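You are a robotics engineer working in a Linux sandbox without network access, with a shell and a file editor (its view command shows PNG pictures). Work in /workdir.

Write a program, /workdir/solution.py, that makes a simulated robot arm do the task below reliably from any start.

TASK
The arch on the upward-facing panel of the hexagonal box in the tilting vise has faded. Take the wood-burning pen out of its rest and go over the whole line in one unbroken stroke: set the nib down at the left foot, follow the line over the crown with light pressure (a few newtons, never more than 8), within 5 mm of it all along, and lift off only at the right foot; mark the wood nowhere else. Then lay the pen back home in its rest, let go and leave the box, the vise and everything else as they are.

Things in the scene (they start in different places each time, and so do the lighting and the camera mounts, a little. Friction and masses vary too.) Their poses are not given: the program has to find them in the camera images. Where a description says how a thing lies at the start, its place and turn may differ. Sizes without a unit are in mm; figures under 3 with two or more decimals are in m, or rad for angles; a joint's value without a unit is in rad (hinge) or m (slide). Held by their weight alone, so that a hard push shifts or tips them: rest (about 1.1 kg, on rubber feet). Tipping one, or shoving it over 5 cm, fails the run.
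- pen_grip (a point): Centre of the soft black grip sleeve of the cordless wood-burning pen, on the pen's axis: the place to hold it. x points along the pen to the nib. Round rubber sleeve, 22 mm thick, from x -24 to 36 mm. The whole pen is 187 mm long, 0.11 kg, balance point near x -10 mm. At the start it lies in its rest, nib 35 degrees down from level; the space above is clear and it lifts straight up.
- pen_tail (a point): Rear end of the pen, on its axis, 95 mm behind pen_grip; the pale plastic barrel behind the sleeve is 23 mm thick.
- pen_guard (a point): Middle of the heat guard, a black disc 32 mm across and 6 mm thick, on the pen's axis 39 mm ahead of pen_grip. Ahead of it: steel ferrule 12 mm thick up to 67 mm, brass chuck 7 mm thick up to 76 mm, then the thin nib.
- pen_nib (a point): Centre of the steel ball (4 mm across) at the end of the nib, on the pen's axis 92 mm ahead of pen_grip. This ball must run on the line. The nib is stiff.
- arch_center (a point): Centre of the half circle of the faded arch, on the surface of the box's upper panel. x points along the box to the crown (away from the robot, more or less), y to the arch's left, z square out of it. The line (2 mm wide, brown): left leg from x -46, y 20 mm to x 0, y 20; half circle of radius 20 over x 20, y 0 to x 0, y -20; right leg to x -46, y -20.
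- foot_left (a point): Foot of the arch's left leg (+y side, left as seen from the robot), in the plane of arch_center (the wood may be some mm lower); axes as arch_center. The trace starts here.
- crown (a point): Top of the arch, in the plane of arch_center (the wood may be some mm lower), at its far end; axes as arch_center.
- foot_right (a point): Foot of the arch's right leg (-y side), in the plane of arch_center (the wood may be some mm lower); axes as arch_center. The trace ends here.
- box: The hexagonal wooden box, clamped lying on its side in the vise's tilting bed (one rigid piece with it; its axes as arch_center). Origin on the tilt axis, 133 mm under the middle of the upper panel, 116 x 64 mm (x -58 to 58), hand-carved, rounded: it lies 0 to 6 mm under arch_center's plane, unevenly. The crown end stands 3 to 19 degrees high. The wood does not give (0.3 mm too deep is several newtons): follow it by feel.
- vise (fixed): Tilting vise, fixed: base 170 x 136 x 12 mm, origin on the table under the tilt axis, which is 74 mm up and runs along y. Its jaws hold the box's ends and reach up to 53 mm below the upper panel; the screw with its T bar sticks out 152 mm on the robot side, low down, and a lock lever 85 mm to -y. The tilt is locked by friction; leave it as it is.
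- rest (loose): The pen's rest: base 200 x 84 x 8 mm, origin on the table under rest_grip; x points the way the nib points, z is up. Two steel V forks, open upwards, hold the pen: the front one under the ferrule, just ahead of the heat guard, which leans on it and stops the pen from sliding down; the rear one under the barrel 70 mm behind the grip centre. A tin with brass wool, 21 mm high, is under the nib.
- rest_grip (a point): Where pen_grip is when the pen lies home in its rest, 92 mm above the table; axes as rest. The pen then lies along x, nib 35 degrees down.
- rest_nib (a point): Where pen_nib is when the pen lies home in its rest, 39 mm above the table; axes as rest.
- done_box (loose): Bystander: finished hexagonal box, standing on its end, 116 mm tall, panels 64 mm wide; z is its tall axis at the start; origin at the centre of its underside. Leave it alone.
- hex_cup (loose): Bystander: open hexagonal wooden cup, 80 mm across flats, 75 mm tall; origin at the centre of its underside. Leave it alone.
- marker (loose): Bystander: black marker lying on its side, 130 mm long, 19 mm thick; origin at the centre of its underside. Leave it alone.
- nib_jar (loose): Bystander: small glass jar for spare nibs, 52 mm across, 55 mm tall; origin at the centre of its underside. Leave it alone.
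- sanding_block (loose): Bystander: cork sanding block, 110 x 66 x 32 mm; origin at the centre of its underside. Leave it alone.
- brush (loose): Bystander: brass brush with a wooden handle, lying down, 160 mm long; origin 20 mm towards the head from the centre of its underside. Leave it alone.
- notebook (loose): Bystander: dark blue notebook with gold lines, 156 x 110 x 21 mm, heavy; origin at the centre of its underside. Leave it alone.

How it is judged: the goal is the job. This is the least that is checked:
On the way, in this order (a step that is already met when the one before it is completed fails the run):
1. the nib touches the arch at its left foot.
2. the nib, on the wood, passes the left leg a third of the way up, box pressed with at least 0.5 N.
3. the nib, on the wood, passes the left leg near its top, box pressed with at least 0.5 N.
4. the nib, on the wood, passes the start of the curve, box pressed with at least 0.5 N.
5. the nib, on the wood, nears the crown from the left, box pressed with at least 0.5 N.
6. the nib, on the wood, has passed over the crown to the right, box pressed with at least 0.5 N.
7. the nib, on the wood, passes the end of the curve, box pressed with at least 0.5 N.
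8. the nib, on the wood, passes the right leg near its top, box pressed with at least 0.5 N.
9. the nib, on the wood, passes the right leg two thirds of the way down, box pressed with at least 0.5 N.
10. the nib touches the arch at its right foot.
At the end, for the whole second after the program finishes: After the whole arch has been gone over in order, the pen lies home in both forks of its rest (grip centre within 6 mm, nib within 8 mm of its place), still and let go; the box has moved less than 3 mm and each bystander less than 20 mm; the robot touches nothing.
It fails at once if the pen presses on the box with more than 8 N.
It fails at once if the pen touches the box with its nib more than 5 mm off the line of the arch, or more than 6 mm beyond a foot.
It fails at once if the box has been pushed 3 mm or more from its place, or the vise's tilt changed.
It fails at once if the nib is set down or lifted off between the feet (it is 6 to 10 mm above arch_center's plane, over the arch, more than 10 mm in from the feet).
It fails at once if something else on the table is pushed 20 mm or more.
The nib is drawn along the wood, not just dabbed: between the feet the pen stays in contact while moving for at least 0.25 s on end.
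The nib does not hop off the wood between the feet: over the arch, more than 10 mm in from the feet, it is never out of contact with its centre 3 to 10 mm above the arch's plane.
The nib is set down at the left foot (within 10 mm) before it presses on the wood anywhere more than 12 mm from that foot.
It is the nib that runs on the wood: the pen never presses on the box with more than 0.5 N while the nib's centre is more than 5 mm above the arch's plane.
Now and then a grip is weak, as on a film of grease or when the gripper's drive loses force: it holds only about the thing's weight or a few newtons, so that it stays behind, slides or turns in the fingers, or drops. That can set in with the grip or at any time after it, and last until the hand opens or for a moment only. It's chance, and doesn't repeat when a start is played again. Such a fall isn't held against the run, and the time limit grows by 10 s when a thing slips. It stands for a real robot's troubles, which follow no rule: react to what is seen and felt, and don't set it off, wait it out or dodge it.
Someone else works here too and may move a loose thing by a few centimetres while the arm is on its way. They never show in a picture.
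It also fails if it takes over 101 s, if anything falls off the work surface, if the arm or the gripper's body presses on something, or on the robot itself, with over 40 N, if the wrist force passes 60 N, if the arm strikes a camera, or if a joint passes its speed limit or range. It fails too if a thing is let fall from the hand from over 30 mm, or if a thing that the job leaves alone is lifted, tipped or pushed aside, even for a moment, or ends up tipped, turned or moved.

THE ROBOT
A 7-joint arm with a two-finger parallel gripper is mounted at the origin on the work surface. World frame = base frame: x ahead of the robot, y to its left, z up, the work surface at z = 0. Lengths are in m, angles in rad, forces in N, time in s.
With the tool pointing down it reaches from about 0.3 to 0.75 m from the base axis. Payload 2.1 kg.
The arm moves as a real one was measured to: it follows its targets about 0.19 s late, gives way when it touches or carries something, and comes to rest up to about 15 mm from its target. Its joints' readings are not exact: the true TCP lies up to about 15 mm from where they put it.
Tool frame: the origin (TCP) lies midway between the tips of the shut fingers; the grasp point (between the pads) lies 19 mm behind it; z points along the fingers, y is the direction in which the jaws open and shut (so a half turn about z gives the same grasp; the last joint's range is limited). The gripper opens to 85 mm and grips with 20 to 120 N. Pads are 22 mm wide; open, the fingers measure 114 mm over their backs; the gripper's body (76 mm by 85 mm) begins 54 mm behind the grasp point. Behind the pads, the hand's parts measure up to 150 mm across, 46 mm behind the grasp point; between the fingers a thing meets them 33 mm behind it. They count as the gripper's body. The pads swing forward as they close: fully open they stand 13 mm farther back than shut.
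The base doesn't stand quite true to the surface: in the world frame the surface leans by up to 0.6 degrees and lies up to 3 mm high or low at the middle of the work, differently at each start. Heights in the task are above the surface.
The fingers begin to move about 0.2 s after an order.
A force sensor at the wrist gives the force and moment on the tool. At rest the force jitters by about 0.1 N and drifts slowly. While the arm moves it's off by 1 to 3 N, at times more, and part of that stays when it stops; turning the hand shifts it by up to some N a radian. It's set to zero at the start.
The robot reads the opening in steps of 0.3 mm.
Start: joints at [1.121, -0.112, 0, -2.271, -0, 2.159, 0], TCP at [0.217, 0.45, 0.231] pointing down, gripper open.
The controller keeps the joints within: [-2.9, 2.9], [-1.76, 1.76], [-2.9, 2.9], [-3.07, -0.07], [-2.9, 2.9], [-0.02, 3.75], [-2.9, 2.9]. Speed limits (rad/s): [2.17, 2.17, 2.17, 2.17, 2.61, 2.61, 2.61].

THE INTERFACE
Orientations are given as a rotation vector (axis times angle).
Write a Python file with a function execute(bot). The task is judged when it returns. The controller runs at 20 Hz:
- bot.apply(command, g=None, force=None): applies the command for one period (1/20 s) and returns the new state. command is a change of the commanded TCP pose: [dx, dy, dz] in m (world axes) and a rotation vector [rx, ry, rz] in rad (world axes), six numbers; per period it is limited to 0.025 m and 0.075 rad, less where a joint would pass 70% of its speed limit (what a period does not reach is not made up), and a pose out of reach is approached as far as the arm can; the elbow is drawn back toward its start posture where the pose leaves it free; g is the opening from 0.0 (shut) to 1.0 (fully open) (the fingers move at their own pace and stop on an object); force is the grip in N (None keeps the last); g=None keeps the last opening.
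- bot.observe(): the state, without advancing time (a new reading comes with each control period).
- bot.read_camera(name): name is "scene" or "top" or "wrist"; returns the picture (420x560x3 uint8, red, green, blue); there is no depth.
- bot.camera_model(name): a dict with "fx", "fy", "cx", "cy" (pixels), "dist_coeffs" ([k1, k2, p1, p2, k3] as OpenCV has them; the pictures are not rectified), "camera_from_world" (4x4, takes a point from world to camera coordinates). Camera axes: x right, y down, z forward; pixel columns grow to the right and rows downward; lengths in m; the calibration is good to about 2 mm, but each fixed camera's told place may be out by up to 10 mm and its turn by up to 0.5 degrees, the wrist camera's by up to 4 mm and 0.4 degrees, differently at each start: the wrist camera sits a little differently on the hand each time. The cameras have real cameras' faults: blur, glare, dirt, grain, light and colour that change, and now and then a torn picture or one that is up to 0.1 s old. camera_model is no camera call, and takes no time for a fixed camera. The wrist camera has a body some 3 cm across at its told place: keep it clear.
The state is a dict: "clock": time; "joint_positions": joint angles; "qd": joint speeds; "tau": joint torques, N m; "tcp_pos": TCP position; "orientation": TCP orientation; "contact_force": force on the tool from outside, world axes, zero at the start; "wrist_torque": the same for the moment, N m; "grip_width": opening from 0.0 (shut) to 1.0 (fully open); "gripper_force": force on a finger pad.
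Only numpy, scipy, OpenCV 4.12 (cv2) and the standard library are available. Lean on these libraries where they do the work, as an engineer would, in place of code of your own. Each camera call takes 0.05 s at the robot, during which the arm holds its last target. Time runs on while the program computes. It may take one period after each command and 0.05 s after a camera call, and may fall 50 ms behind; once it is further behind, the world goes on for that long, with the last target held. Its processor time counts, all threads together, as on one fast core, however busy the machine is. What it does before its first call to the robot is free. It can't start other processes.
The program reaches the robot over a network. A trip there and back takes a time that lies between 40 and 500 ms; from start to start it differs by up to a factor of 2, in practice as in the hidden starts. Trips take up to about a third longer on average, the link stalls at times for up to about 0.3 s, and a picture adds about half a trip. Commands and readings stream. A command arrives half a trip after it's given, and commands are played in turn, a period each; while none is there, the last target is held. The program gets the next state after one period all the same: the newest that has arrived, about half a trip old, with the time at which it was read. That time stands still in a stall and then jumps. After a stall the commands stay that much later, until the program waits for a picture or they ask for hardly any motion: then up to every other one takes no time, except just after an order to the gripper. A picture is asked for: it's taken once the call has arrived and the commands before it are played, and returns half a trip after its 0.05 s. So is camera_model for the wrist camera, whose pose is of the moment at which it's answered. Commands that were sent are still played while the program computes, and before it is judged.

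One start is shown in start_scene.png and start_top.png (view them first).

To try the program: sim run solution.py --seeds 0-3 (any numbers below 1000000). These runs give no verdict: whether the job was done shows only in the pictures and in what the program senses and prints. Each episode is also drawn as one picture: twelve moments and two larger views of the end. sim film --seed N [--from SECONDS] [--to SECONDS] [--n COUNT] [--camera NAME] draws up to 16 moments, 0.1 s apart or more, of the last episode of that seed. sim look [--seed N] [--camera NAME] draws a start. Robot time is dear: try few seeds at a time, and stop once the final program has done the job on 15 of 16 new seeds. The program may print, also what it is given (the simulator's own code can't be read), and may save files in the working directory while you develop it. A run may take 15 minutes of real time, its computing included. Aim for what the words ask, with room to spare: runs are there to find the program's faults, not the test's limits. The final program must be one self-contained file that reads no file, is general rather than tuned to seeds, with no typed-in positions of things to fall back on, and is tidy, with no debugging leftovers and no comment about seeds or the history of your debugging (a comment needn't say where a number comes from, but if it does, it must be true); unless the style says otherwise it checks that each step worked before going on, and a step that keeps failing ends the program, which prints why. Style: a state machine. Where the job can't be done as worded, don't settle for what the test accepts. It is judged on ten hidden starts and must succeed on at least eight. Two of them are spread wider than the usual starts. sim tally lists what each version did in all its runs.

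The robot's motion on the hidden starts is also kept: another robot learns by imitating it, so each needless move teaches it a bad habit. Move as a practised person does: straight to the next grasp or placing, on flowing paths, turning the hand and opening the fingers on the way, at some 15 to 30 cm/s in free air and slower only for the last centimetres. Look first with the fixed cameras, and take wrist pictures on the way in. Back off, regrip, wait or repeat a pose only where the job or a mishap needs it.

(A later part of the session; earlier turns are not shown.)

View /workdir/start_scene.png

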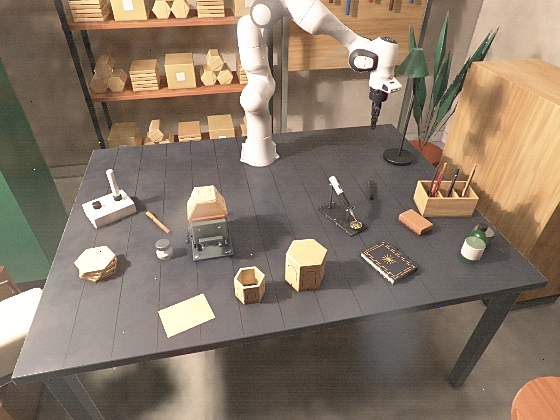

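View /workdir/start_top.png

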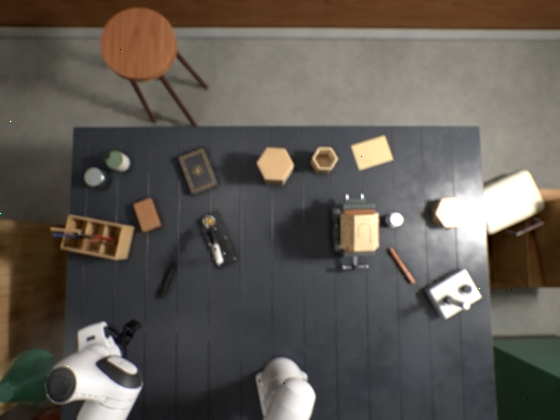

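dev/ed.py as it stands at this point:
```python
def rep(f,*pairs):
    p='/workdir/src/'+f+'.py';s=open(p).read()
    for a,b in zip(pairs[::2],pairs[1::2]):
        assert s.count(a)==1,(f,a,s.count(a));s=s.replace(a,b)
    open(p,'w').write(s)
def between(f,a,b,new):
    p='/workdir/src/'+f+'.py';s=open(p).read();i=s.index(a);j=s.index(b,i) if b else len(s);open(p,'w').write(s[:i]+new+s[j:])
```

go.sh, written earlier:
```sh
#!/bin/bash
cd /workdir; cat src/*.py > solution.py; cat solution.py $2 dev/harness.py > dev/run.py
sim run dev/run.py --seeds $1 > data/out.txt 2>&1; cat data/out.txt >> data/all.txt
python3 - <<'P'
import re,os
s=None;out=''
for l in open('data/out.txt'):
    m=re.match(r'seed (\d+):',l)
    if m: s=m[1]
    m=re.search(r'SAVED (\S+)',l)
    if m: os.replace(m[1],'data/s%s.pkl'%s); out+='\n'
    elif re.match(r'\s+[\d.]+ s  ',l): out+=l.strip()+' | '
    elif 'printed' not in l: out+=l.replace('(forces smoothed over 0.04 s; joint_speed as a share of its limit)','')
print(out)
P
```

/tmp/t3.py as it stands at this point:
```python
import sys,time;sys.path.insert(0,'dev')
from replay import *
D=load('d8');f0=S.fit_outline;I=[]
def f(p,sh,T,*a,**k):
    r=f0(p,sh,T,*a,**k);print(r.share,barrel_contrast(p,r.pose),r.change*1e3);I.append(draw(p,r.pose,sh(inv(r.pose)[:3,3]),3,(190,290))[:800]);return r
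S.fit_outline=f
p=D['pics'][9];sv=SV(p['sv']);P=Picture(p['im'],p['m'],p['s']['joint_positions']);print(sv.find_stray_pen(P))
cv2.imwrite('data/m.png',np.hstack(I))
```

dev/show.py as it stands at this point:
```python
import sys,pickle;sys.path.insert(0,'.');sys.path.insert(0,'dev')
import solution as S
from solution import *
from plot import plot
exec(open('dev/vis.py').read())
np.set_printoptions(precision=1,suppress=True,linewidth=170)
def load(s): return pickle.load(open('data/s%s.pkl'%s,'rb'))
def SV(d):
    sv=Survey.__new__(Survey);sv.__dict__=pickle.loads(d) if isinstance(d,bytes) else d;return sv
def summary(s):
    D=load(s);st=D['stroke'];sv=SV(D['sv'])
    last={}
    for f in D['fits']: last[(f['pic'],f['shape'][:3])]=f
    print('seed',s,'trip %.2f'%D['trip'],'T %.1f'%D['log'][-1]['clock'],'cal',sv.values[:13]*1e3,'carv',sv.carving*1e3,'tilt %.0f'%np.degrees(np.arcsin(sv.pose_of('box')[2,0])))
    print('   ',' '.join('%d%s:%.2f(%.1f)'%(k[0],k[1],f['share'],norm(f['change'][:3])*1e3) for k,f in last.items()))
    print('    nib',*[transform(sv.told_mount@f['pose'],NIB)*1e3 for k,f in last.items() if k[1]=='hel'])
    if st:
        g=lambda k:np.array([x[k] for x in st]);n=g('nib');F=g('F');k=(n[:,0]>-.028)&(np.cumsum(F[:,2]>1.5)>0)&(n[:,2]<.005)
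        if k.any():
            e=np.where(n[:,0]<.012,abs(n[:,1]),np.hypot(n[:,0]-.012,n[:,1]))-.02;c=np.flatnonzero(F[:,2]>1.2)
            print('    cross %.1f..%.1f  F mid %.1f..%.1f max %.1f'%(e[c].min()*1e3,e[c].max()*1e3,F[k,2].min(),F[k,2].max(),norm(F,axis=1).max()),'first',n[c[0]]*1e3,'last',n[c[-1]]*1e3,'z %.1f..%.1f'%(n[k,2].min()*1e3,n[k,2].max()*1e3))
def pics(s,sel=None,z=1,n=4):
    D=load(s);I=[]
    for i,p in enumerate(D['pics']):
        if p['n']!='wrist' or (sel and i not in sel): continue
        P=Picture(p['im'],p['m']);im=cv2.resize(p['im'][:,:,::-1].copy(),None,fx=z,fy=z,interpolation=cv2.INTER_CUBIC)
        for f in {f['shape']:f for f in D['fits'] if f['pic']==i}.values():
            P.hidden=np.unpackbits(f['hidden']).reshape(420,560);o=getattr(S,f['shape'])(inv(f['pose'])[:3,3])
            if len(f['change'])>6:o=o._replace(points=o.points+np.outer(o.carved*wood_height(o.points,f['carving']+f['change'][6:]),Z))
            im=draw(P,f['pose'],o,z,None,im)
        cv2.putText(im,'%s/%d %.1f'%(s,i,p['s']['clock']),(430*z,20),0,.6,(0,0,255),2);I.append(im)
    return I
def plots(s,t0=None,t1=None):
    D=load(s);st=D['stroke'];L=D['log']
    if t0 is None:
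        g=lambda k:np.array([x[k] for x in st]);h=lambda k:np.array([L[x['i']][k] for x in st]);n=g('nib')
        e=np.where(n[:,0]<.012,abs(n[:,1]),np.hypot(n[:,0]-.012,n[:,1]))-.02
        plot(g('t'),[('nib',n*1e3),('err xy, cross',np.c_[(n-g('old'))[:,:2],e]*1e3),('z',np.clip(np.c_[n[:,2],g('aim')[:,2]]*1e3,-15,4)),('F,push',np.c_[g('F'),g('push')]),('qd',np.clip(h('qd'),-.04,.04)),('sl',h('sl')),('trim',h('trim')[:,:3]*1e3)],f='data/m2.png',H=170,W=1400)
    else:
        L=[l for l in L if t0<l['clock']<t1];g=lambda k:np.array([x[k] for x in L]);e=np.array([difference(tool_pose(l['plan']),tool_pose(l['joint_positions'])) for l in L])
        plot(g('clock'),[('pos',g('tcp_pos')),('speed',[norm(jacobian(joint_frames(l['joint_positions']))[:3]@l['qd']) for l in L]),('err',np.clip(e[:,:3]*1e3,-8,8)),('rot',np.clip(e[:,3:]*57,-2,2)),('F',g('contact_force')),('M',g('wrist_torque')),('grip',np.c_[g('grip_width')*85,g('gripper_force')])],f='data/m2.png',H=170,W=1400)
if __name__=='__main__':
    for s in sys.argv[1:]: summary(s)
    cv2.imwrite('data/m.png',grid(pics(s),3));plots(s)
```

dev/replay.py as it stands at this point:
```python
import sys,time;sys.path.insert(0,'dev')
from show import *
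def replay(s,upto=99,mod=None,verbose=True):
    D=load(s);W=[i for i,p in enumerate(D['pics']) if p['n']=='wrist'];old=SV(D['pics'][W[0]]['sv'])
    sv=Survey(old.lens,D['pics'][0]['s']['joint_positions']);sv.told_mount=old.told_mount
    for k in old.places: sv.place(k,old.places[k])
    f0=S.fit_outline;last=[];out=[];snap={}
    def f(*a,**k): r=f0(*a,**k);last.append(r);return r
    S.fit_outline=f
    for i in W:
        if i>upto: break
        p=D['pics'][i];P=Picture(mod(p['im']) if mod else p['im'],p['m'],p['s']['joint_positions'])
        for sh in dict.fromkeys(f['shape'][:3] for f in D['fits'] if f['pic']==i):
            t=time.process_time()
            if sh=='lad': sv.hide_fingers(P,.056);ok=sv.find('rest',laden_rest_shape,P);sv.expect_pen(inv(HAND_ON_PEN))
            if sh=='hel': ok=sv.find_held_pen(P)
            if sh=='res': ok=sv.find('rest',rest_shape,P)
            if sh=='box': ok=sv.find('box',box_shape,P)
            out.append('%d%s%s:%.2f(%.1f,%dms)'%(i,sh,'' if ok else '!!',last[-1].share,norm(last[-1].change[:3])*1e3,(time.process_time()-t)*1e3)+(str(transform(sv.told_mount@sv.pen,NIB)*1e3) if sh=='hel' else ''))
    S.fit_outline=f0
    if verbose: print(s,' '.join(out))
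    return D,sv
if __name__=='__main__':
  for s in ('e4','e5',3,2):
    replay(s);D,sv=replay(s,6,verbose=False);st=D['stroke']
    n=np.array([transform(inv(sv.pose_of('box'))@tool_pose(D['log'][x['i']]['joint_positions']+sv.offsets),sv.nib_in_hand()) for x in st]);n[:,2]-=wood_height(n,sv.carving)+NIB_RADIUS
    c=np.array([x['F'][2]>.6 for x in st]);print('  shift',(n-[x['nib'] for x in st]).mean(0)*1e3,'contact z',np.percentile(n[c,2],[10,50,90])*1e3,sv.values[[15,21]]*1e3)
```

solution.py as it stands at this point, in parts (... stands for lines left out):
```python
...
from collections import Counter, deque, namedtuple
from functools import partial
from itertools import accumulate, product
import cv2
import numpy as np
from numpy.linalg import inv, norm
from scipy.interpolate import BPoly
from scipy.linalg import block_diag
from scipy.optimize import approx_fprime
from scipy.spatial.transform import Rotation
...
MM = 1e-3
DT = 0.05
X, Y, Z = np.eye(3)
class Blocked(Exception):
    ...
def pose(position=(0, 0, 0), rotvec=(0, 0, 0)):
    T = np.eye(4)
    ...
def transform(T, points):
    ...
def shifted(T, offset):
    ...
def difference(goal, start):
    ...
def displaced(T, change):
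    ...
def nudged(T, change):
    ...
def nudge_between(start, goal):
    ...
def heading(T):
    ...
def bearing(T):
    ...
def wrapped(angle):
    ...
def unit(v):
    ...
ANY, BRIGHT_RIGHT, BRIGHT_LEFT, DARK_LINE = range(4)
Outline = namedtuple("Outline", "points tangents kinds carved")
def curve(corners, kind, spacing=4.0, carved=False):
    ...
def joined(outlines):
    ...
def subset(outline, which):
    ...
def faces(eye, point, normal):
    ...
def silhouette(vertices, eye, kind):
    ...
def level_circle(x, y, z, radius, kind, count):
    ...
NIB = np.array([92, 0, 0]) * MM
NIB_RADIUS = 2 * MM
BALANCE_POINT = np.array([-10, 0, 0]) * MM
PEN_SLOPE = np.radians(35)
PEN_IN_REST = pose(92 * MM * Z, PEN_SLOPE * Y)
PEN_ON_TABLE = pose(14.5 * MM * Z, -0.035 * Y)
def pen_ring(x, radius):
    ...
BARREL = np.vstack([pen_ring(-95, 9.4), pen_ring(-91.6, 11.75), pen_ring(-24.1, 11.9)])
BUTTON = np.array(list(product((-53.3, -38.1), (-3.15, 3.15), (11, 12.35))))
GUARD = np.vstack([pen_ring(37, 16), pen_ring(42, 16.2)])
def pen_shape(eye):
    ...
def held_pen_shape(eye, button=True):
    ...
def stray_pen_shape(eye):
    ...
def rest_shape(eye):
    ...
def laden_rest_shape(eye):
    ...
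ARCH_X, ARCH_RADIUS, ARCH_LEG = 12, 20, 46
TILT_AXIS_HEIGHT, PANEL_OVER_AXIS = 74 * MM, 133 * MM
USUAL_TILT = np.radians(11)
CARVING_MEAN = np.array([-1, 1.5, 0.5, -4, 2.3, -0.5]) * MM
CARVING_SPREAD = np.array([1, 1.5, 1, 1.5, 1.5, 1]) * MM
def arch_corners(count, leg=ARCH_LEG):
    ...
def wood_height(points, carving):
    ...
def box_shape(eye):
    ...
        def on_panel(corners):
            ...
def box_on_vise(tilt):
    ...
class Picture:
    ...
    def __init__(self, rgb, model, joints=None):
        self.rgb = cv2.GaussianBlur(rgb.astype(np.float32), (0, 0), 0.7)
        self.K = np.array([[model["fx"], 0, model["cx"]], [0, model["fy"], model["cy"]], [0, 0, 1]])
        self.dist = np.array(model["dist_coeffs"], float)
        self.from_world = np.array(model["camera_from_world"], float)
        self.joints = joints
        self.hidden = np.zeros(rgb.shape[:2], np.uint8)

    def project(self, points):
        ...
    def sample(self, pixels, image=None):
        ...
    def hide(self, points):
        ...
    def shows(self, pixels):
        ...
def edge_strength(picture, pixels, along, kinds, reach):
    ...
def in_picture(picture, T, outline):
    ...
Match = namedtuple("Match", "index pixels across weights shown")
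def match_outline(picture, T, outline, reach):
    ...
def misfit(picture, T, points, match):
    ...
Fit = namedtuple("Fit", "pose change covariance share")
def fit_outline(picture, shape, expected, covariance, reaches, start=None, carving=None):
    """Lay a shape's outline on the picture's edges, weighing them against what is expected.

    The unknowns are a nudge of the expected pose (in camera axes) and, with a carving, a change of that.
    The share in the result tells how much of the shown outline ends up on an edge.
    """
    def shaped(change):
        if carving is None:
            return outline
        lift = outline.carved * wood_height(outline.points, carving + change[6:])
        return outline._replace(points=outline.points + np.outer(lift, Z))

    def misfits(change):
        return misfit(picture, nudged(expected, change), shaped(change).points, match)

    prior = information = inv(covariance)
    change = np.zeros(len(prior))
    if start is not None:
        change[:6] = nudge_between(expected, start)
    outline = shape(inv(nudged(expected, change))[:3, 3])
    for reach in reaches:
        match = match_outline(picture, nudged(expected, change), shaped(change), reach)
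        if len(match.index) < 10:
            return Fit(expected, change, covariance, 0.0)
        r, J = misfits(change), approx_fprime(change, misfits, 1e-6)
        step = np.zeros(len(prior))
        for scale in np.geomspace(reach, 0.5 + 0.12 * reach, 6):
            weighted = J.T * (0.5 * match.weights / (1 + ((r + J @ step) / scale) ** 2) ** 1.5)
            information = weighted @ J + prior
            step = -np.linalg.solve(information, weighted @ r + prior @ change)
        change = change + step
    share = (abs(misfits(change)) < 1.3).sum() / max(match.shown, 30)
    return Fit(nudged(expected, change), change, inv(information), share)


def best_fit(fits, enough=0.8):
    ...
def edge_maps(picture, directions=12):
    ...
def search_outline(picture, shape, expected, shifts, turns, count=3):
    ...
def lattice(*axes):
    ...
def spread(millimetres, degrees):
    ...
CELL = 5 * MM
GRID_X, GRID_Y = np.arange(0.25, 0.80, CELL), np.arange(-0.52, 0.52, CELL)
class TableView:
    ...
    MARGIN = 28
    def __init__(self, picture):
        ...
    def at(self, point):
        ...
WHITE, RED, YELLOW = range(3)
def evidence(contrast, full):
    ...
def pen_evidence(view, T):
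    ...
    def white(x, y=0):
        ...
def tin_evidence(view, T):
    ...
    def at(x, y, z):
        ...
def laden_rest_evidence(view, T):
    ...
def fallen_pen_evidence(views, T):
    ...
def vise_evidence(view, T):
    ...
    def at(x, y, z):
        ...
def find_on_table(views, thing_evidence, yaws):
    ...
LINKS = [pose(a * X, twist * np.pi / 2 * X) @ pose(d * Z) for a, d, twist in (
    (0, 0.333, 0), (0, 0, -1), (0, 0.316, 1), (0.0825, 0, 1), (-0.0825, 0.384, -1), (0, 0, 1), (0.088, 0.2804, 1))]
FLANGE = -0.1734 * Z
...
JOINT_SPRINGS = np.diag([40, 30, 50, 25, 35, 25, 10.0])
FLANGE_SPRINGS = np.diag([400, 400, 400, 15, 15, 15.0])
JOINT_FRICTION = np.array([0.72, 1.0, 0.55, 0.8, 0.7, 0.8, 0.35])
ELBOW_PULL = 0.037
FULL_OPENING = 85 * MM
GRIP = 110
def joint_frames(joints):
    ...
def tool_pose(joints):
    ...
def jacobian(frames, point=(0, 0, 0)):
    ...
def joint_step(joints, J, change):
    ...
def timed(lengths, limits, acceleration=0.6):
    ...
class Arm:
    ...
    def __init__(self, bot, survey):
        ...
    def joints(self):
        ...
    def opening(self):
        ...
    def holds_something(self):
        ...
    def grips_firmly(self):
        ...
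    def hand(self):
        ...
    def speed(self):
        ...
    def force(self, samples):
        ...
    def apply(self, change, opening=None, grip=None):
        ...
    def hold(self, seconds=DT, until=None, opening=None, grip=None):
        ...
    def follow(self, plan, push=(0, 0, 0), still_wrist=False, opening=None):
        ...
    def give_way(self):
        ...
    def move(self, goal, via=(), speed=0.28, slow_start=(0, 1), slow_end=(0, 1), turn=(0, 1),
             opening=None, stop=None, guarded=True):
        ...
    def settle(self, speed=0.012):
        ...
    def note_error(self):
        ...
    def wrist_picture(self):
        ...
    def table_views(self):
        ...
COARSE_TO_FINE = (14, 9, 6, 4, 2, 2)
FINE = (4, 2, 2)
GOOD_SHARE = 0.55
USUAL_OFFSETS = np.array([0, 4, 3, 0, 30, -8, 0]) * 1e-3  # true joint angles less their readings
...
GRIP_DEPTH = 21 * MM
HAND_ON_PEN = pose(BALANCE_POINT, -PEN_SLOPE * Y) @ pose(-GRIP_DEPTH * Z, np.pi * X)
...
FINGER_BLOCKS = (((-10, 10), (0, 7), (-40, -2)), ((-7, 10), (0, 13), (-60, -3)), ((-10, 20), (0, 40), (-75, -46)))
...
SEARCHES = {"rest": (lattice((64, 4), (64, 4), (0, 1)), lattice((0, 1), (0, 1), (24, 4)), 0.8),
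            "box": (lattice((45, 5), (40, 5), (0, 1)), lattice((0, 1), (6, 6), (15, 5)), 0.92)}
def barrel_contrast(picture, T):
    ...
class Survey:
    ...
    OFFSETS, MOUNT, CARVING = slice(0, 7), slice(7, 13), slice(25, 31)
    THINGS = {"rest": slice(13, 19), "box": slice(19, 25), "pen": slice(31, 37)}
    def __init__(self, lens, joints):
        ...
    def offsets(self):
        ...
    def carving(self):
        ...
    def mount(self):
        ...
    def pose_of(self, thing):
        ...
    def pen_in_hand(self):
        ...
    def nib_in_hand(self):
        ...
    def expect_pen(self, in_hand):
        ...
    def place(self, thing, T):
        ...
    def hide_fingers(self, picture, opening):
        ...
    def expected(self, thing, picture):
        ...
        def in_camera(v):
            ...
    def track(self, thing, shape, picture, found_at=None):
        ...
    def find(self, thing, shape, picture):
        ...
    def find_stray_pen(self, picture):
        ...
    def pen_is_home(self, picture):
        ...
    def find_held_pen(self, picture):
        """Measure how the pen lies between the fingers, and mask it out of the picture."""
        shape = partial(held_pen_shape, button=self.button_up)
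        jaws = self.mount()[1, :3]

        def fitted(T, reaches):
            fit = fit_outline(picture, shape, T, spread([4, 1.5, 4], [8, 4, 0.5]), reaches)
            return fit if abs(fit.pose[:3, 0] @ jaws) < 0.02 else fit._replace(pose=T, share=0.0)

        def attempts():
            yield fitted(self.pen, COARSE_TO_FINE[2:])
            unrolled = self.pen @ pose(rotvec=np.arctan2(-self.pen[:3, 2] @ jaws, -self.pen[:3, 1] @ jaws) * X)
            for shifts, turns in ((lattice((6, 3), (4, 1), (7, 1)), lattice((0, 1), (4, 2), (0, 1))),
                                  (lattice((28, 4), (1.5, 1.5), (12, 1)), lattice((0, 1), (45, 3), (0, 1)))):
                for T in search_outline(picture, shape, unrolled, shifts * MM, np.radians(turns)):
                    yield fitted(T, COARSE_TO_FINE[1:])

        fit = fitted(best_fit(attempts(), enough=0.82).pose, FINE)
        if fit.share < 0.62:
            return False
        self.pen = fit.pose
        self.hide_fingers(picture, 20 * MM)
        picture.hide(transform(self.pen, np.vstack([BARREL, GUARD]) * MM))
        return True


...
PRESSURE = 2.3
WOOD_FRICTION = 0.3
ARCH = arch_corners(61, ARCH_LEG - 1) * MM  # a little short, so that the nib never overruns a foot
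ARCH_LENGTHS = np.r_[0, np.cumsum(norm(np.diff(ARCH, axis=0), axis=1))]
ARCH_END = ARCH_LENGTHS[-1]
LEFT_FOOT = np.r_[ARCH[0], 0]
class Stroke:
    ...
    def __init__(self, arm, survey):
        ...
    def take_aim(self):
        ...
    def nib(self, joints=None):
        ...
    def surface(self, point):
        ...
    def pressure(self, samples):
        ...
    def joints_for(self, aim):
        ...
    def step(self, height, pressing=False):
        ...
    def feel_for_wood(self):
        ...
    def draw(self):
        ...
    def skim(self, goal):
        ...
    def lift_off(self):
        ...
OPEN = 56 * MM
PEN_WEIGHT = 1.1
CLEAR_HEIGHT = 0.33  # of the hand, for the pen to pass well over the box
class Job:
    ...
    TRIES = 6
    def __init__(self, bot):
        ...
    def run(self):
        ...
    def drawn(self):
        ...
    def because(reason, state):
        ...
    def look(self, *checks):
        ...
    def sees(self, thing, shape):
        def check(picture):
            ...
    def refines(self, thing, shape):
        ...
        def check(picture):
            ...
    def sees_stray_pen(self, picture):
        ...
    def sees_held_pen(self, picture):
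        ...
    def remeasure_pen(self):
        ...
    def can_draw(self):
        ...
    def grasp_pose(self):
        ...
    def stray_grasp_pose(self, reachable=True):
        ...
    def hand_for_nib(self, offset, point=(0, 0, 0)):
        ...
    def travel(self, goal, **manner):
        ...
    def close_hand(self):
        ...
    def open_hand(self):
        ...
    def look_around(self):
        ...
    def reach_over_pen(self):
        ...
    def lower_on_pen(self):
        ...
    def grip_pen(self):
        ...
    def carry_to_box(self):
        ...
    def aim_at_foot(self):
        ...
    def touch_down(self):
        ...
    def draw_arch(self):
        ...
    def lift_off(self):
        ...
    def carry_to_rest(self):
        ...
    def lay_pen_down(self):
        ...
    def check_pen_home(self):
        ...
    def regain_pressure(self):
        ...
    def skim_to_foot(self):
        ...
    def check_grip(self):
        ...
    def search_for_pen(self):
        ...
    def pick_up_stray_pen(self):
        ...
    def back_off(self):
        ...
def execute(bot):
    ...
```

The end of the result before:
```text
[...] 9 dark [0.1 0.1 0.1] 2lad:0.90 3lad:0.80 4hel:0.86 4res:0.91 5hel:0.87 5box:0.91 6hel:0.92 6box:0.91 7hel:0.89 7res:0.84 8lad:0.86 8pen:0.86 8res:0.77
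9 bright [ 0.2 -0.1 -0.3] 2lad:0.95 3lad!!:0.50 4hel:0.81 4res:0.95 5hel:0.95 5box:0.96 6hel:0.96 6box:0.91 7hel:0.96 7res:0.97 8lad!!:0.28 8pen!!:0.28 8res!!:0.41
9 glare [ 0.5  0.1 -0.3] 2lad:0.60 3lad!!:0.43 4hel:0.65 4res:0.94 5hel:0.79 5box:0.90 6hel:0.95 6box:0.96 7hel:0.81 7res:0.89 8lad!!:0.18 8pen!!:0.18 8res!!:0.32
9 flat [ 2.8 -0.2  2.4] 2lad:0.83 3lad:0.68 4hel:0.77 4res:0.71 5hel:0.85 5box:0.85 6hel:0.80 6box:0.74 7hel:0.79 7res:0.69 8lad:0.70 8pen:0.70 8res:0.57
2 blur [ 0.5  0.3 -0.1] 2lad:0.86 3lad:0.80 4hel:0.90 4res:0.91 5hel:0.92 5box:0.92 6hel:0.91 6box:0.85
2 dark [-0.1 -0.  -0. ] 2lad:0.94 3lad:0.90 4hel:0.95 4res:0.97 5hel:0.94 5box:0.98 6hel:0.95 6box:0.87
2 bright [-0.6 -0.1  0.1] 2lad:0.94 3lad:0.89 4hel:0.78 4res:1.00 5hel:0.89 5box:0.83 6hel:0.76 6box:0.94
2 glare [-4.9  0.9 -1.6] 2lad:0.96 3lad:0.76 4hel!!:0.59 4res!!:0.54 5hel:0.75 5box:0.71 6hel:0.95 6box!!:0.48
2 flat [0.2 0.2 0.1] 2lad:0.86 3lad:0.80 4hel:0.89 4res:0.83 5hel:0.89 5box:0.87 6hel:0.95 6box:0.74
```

```bash
cd /workdir; python3 - <<'E'
import sys;sys.path.insert(0,'dev')
from ed import *
rep('c_fit','        self.hidden = np.zeros(rgb.shape[:2], np.uint8)\n','''        washed_out = cv2.inRange(self.rgb, (246,) * 3, (256,) * 3) // 255
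        self.hidden = cv2.erode(washed_out, np.ones((9, 9), np.uint8))
''')
E
cat src/*.py > solution.py; cat > /tmp/t5.py <<'E'
exec(open('/tmp/t4.py').read().split('import io')[0])
I=[]
for s,k in ((6,None),(6,'blur'),(9,None),(9,'flat')):
    D,sv=replay(s,6,M.get(k));p=D['pics'][6];P=Picture(M[k](p['im']) if k else p['im'],p['m']);I.append(draw(P,sv.pen,held_pen_shape(inv(sv.pen)[:3,3]),3,(85,265),gam=1)[270:])
cv2.imwrite('data/m.png',np.hstack(I))
E
OMP_NUM_THREADS=1 python3 /tmp/t5.py
```

View /workdir/data/m.png

```text
6 2lad:0.94(0.4,366ms) 3lad:0.90(2.3,37ms) 4hel:0.88(0.0,19ms)[83.3  0.1 38.1] 4res:0.94(0.6,31ms) 5hel:0.92(0.0,18ms)[83.6 -0.2 37.7] 5box:0.98(6.7,209ms) 6hel:0.92(0.0,16ms)[83.8 -0.3 37.7] 6box:0.87(0.5,32ms)
6 2lad:0.80(0.7,304ms) 3lad:0.80(2.3,39ms) 4hel:0.82(0.1,513ms)[83.2  0.4 38.5] 4res:0.86(0.5,34ms) 5hel:0.80(0.0,495ms)[83.4 -0.2 37.6] 5box:0.88(6.9,285ms) 6hel:0.81(0.0,540ms)[83.8 -0.2 37.8] 6box:0.83(4.0,316ms)
9 2lad:0.94(4.9,286ms) 3lad:0.87(1.8,40ms) 4hel:0.87(0.1,85ms)[84.8 -0.8 35.9] 4res:0.94(0.6,28ms) 5hel:0.88(0.0,19ms)[84.1 -0.7 36.7] 5box:0.96(3.8,207ms) 6hel:0.95(0.0,20ms)[84.7 -0.7 36.2] 6box:0.96(1.0,39ms)
9 2lad:0.83(5.2,282ms) 3lad:0.68(0.7,447ms) 4hel:0.77(0.3,482ms)[85.1 -1.1 35.5] 4res:0.71(0.6,269ms) 5hel:0.85(0.1,16ms)[84.2 -0.8 36.5] 5box:0.85(4.8,252ms) 6hel:0.80(0.1,482ms)[84.9 -1.  36. ] 6box:0.74(4.5,289ms)
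```

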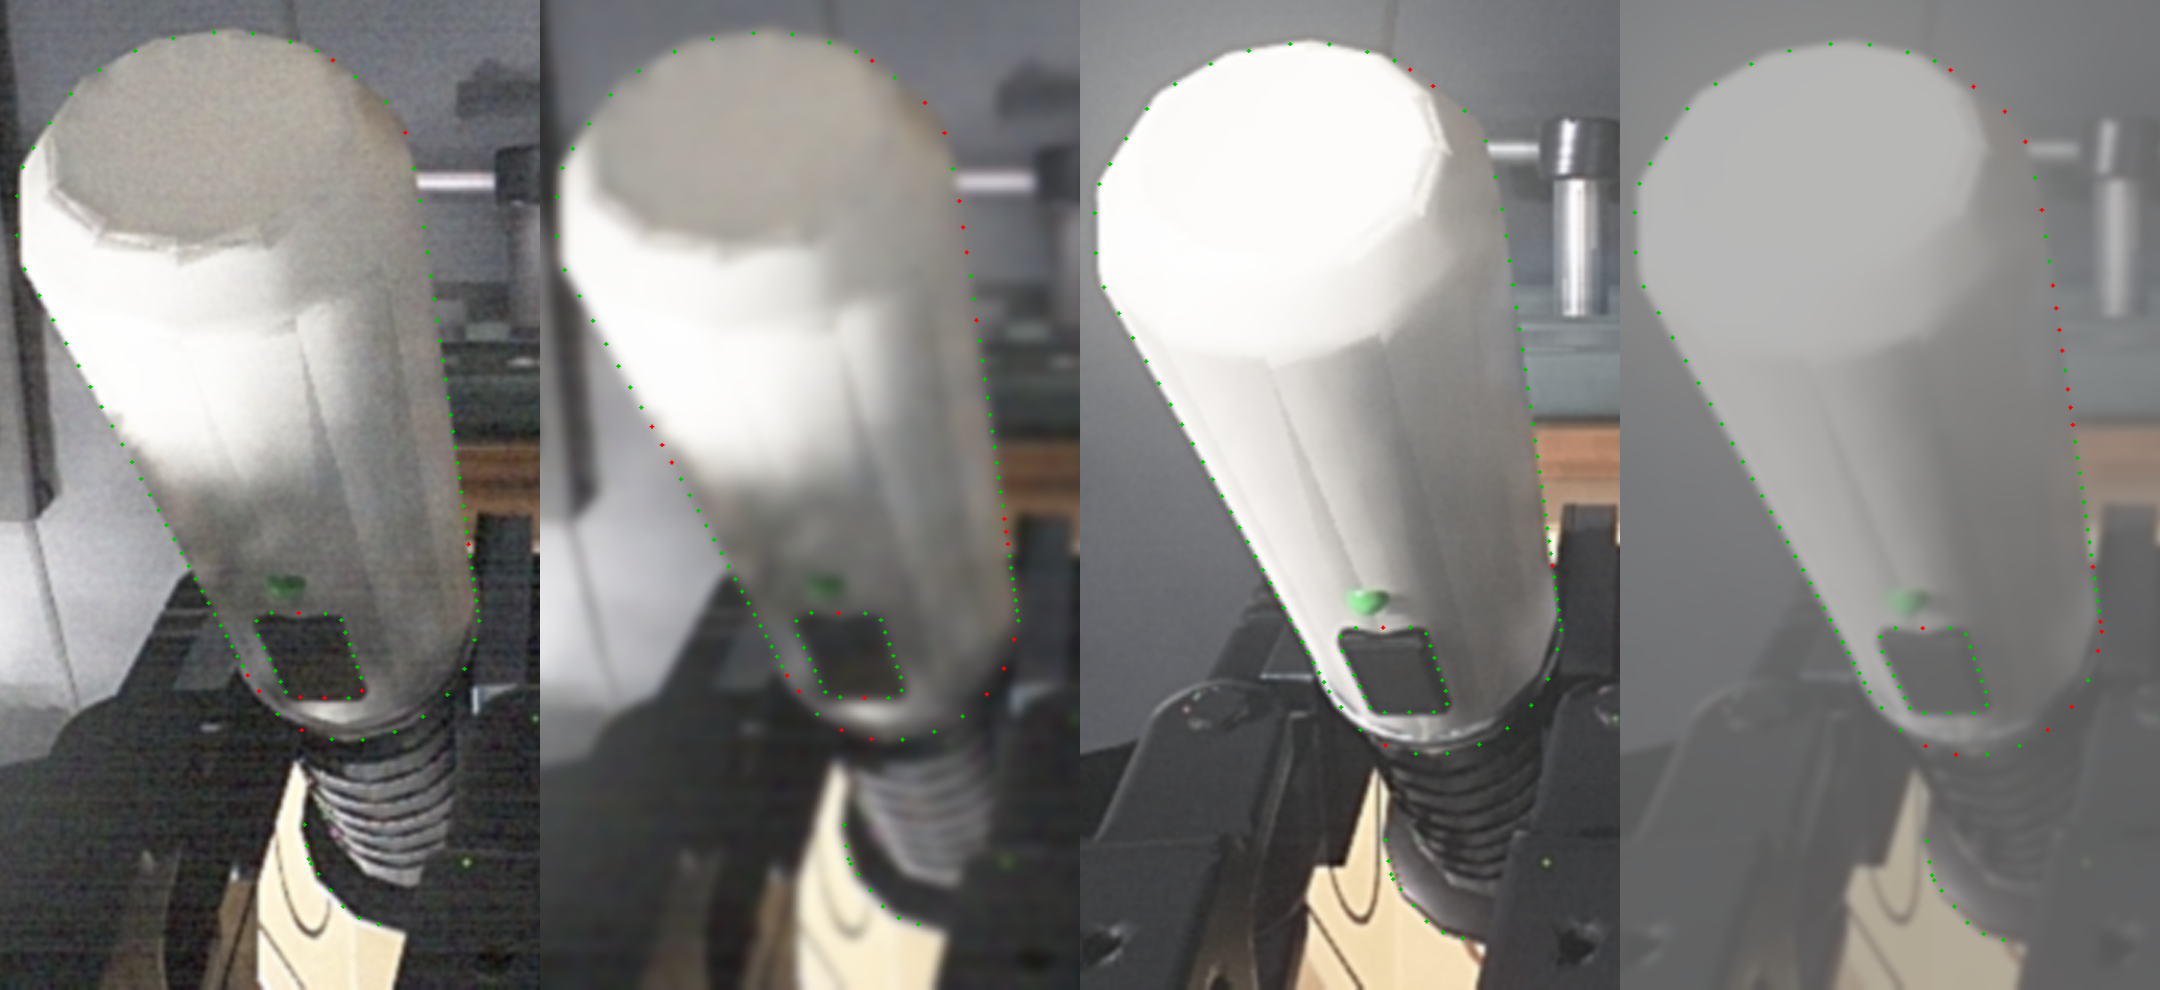

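```bash
cd /workdir; python3 - <<'E'
import sys;sys.path.insert(0,'dev')
from ed import *
rep('c_fit','max(match.shown, 30)','max(match.shown, 45)')
rep('f_survey','            yield fitted(self.pen, COARSE_TO_FINE[2:])\n','            yield fit\n',
'        fit = fitted(best_fit(attempts(), enough=0.82).pose, FINE)\n','''        fit = fitted(self.pen, COARSE_TO_FINE[2:])
        if fit.share < 0.7 or norm(transform(fit.pose, NIB) - transform(self.pen, NIB)) > 1.2 * MM:
            fit = fitted(best_fit(attempts(), enough=0.85).pose, FINE)
''')
E
sed -i "s/if sh=='box': ok=sv.find('box',box_shape,P)/if sh=='box': ok=(sv.track if i==6 else sv.find)('box',box_shape,P)/" dev/replay.py
echo '[["draw_arch",12,22.2,0.5],["draw_arch",15,22.0,99],["carry_to_rest",1.2,26,0.1]]' > dev/inj.json
for s in 10 11 12; do dev/go.sh $s dev/inj.py; done;  python3 dev/show.py 12 11 10; python3 -c "
import sys;sys.path.insert(0,'dev')
from show import *
plots(10);cv2.imwrite('data/m.png',cv2.imread('data/m2.png')[:680]);plots(11);cv2.imwrite('data/m.png',np.vstack([cv2.imread('data/m.png'),cv2.imread('data/m2.png')[:680]]));cv2.imwrite('data/m2.png',grid(pics(12)[5:14],3))"
```

View /workdir/data/m.png

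View /workdir/data/m2.png

```text
seed 10: ran (96.74 s, 4.89 s of it while the program computed)
  peaks : {'wrist_N': 10.24, 'joint_speed': 0.56}
0.1 look around | 0.5 reach over pen |     INJ ['draw_arch', 12, 22.2, 0.5]
4.5 lower on pen | 7.3 grip pen | 8.5 carry to box | 11.3 aim at foot | 13.4 touch down | 16.5 draw arch |              the pen has given way in the fingers
29.0 regain pressure | 29.9 draw arch |              the pen has given way in the fingers
31.0 regain pressure | 31.2 check grip |              the pen has left the fingers
31.2 search for pen |              the arm may hide the pen
36.9 search for pen | 39.2 pick up stray pen |              the fingers did not get hold of the pen
46.4 back off | 47.4 search for pen | 51.4 pick up stray pen |              the fingers did not get hold of the pen
58.4 back off | 59.4 search for pen | 63.2 pick up stray pen |              the fingers did not get hold of the pen
70.4 back off | 71.3 search for pen | 75.2 pick up stray pen |              the fingers did not get hold of the pen
82.5 back off | 83.5 search for pen | 87.4 pick up stray pen |              the fingers did not get hold of the pen
94.4 back off |     Stopped: the step 'search for pen' keeps failing. The arch is not drawn.

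seed 10 drawn, picture: /workdir/pics/film_31_10.png
1 run

seed 11: ran (101.76 s, 17.73 s of it while the program computed)
  peaks : {'wrist_N': 5.92, 'joint_speed': 0.28}
0.1 look around | 0.5 reach over pen |     INJ ['draw_arch', 15, 22.0, 99]
5.2 lower on pen | 7.7 grip pen | 8.8 carry to box | 11.4 aim at foot | 13.6 touch down | 16.9 draw arch |              the pen has given way in the fingers
32.4 regain pressure | 34.2 draw arch |              the pen has given way in the fingers
35.0 regain pressure | 39.3 draw arch |              the pen has given way in the fingers
40.0 regain pressure | 41.2 draw arch |              the pen has given way in the fingers
41.8 regain pressure |              the grip is too weak to draw with
41.8 skim to foot | 50.8 lift off | 51.2 carry to rest |              the wrist camera does not show both the pen and the rest
59.3 check grip | 60.4 carry to rest |              the wrist camera does not show both the pen and the rest
67.6 check grip | 68.6 carry to rest |              the wrist camera does not show both the pen and the rest
75.5 check grip | 76.6 carry to rest |              the wrist camera does not show both the pen and the rest
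83.3 check grip | 84.3 carry to rest |              the wrist camera does not show both the pen and the rest
91.0 check grip | 92.1 carry to rest |              the wrist camera does not show both the pen and the rest
99.0 check grip |     Stopped: the step 'carry to rest' keeps failing. The arch is not drawn.

seed 11 drawn, picture: /workdir/pics/film_32_11.png
1 run

seed 12: ran (57.35 s, 1.48 s of it while the program computed)
  peaks : {'wrist_N': 18.42, 'joint_speed': 0.33}
0.1 look around | 0.5 reach over pen |     INJ ['carry_to_rest', 1.2, 26, 0.1]
4.2 lower on pen | 6.6 grip pen |              the grip is weak
8.2 grip pen | 9.2 carry to box |              the grip has given way
9.3 check grip | 9.7 lay pen down |              the hand ran into something
10.8 back off | 11.8 search for pen | 13.0 lower on pen | 15.1 grip pen | 16.2 carry to box | 19.8 aim at foot | 21.9 touch down | 25.1 draw arch | 47.8 lift off | 48.2 carry to rest | 51.6 lay pen down | 54.3 check pen home |     Done: the arch is drawn and the pen lies home.

seed 12 drawn, picture: /workdir/pics/film_33_12.png
1 run

seed 12 trip 0.10 T 55.7 cal [  0.1  10.4   7.1   5.1  31.7  -7.5 -10.1  -0.2  -0.4   0.4   1.8   3.1  -0.2] carv [-0.8  1.7  0.4 -3.6  2.5 -0.5] tilt 7
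    2lad:0.93(2.1) 3lad:0.88(2.9) 4hel:0.92(0.0) 4res:1.00(0.5) 5hel:0.91(0.0) 5res:0.98(0.4) 6hel:0.90(0.3) 7lad:0.88(0.8) 7pen:0.98(1.3) 7res:0.94(0.7) 8lad:0.81(0.3) 9hel:0.83(0.1) 9res:0.98(0.4) 10hel:0.89(0.3) 10box:0.95(6.2) 11hel:0.92(0.4) 11box:0.89(1.2) 12hel:0.83(0.7) 12res:0.92(0.3) 13lad:0.97(0.3) 13pen:0.97(1.2) 13res:0.97(0.4)
    nib [84.9  1.9 36.4] [83.6  1.4 36.7] [83.6  1.7 36.5] [83.5  1.4 36.4] [83.   1.3 37. ] [83.7  1.1 36.2] [85.7  1.9 52.7]
    cross -0.7..1.2  F mid 1.4..3.4 max 3.9 first [-33.3  20.   -4.6] last [-35.3 -20.   -4.1] z -5.1..-3.7
seed 11 trip 0.11 T 98.2 cal [  0.1   6.9   4.6   5.   30.  -12.1  -3.8  -0.2   0.4  -1.3  -0.9  -0.1  -0.4] carv [-0.9  1.2  0.4 -3.9  2.6 -0.4] tilt 8
    2lad:0.93(7.1) 3lad:0.89(1.8) 4hel:0.97(1.2) 4res:0.98(0.6) 5hel:0.94(0.2) 5box:0.94(1.0) 6hel:0.94(0.1) 6box:0.92(0.7) 7hel:0.44(0.2) 8hel:0.29(0.2) 9hel:0.38(0.5) 10hel:0.39(1.5) 11hel:0.30(2.9) 12hel:0.37(0.5) 13hel:0.39(0.5) 14hel:0.34(0.4) 15hel:0.42(0.6) 16hel:0.37(2.1) 17hel:0.51(0.5) 18hel:0.55(1.2) 19hel:0.41(1.1) 20hel:0.41(1.1) 21hel:0.37(0.3) 22hel:0.33(1.5) 23hel:0.35(1.2) 24hel:0.34(0.8) 25hel:0.40(1.1) 26hel:0.38(0.5) 27hel:0.34(0.8) 28hel:0.40(0.4) 29hel:0.34(0.4) 30hel:0.44(0.4) 31hel:0.38(0.4) 32hel:0.38(0.7) 33hel:0.41(0.3) 34hel:0.35(1.0) 35hel:0.39(0.7) 36hel:0.34(0.7) 37hel:0.36(0.3) 38hel:0.39(0.5) 39hel:0.32(0.4) 40hel:0.40(0.4) 41hel:0.36(0.3) 42hel:0.42(0.3) 43hel:0.37(0.5) 44hel:0.47(0.8) 45hel:0.41(0.8) 46hel:0.36(0.2) 47hel:0.38(0.2) 48hel:0.45(0.4) 49hel:0.32(0.1) 50hel:0.33(0.6) 51hel:0.40(0.5) 52hel:0.35(0.5) 53hel:0.37(1.0) 54hel:0.39(1.1) 55hel:0.40(0.8) 56hel:0.45(0.2) 57hel:0.40(0.4) 58hel:0.34(0.1) 59hel:0.38(0.3) 60hel:0.39(0.4) 61hel:0.37(0.6) 62hel:0.40(1.2) 63hel:0.33(0.3) 64hel:0.34(0.2) 65hel:0.41(0.4) 66hel:0.34(0.2)
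    nib [83.5 -0.1 38.3] [83.8 -0.2 38. ] [84.  -0.3 37.9] [13.7 -1.  70.5] [13.7 -1.  67.7] [18.1 -0.2 73. ] [30.1  0.5 78.9] [38.8 -1.1 77.5] [33.5 -2.  77.5] [96.2 -0.8 36.5] [91.  -1.5 39. ] [98.5 -1.4 38.1] [ 9.3 -2.2 68.8] [68.6 -2.  90.6] [15.3 -1.2 76. ] [40.5 -1.3 77.9] [16.9 -1.  70.2] [19.3 -0.8 70.3] [14.9 -1.  70.3] [27.6 -0.3 70.7] [12.4 -1.3 73. ] [12.6 -1.6 73.3] [36.4 -1.3 79.5] [39.6  1.  77.1] [20.3 -0.6 72.7] [18.8 -0.7 70.4] [30.7 -1.9 80.2] [13.5 -1.1 74. ] [27.  -0.4 70.6] [37.6 -1.5 78.7] [12.8 -1.1 72.8] [42.1  0.7 75.8] [18.  -0.9 70.5] [23.2 -0.2 72.8] [22.8 -0.2 72.5] [10.8 -1.2 73.7] [37.1 -1.4 78.7] [11.6 -1.3 73.5] [28.8 -1.2 71.9] [40.8 -0.1 75.3] [41.5 -1.  75.1] [21.  -0.6 70.6] [22.8 -0.5 72. ] [12.1 -1.3 74. ] [37.3 -1.3 79. ] [13.3 -1.1 73.7] [12.7 -1.5 73.3] [24.8 -0.3 71.7] [26.3 -0.1 72.8] [19.5 -0.7 71. ] [19.  -0.6 71.1] [11.2 -1.1 73.9] [27.1 -0.2 71.2] [36.3 -1.2 79.1] [82.2  3.6 31.2] [16.5 -1.  70.2] [40.6  0.8 77.1] [18.5 -0.9 70.3] [19.3 -0.6 70.7] [11.4 -1.1 73.8] [11.3 -1.1 73.6] [11.5 -1.2 73.8] [11.4 -1.2 73.6]
    cross -1.5..1.4  F mid 0.2..3.7 max 3.8 first [-32.7  21.1  -4.3] last [-20.2 -20.3 -19.8] z -21.9..-3.4
seed 10 trip 0.11 T 95.3 cal [  0.1   8.    1.1   8.3  36.3 -10.4  -4.3   0.4  -0.4  -1.   -0.2  -1.9  -1.3] carv [-0.9  1.3  0.6 -4.1  2.4 -0.4] tilt 15
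    2lad:0.94(5.3) 3lad:0.88(1.9) 4hel:0.88(0.0) 4res:1.00(1.2) 5hel:0.90(0.3) 5box:0.99(3.1) 6hel:0.93(0.1) 6box:0.96(1.1) 7hel:0.38(0.5) 8hel:0.34(0.2) 12str:0.35(3.3) 13str:0.34(3.3) 16str:0.84(4.1) 17str:0.95(1.7) 20str:0.85(5.0) 21str:0.94(2.3) 24str:0.79(0.4) 25str:0.93(1.5) 28str:0.82(5.4) 29str:0.90(1.4) 32str:0.82(3.1) 33str:0.93(1.2)
    nib [84.7  3.  37.2] [84.6  3.4 37.6] [84.7  3.3 37.5] [42.4  2.1 56. ] [39.8  1.1 68. ]
    cross -1.8..1.2  F mid 0.9..3.7 max 4.1 first [-32.6  20.8  -4. ] last [30.2 -1.6 -4. ] z -4.4..-0.8
```

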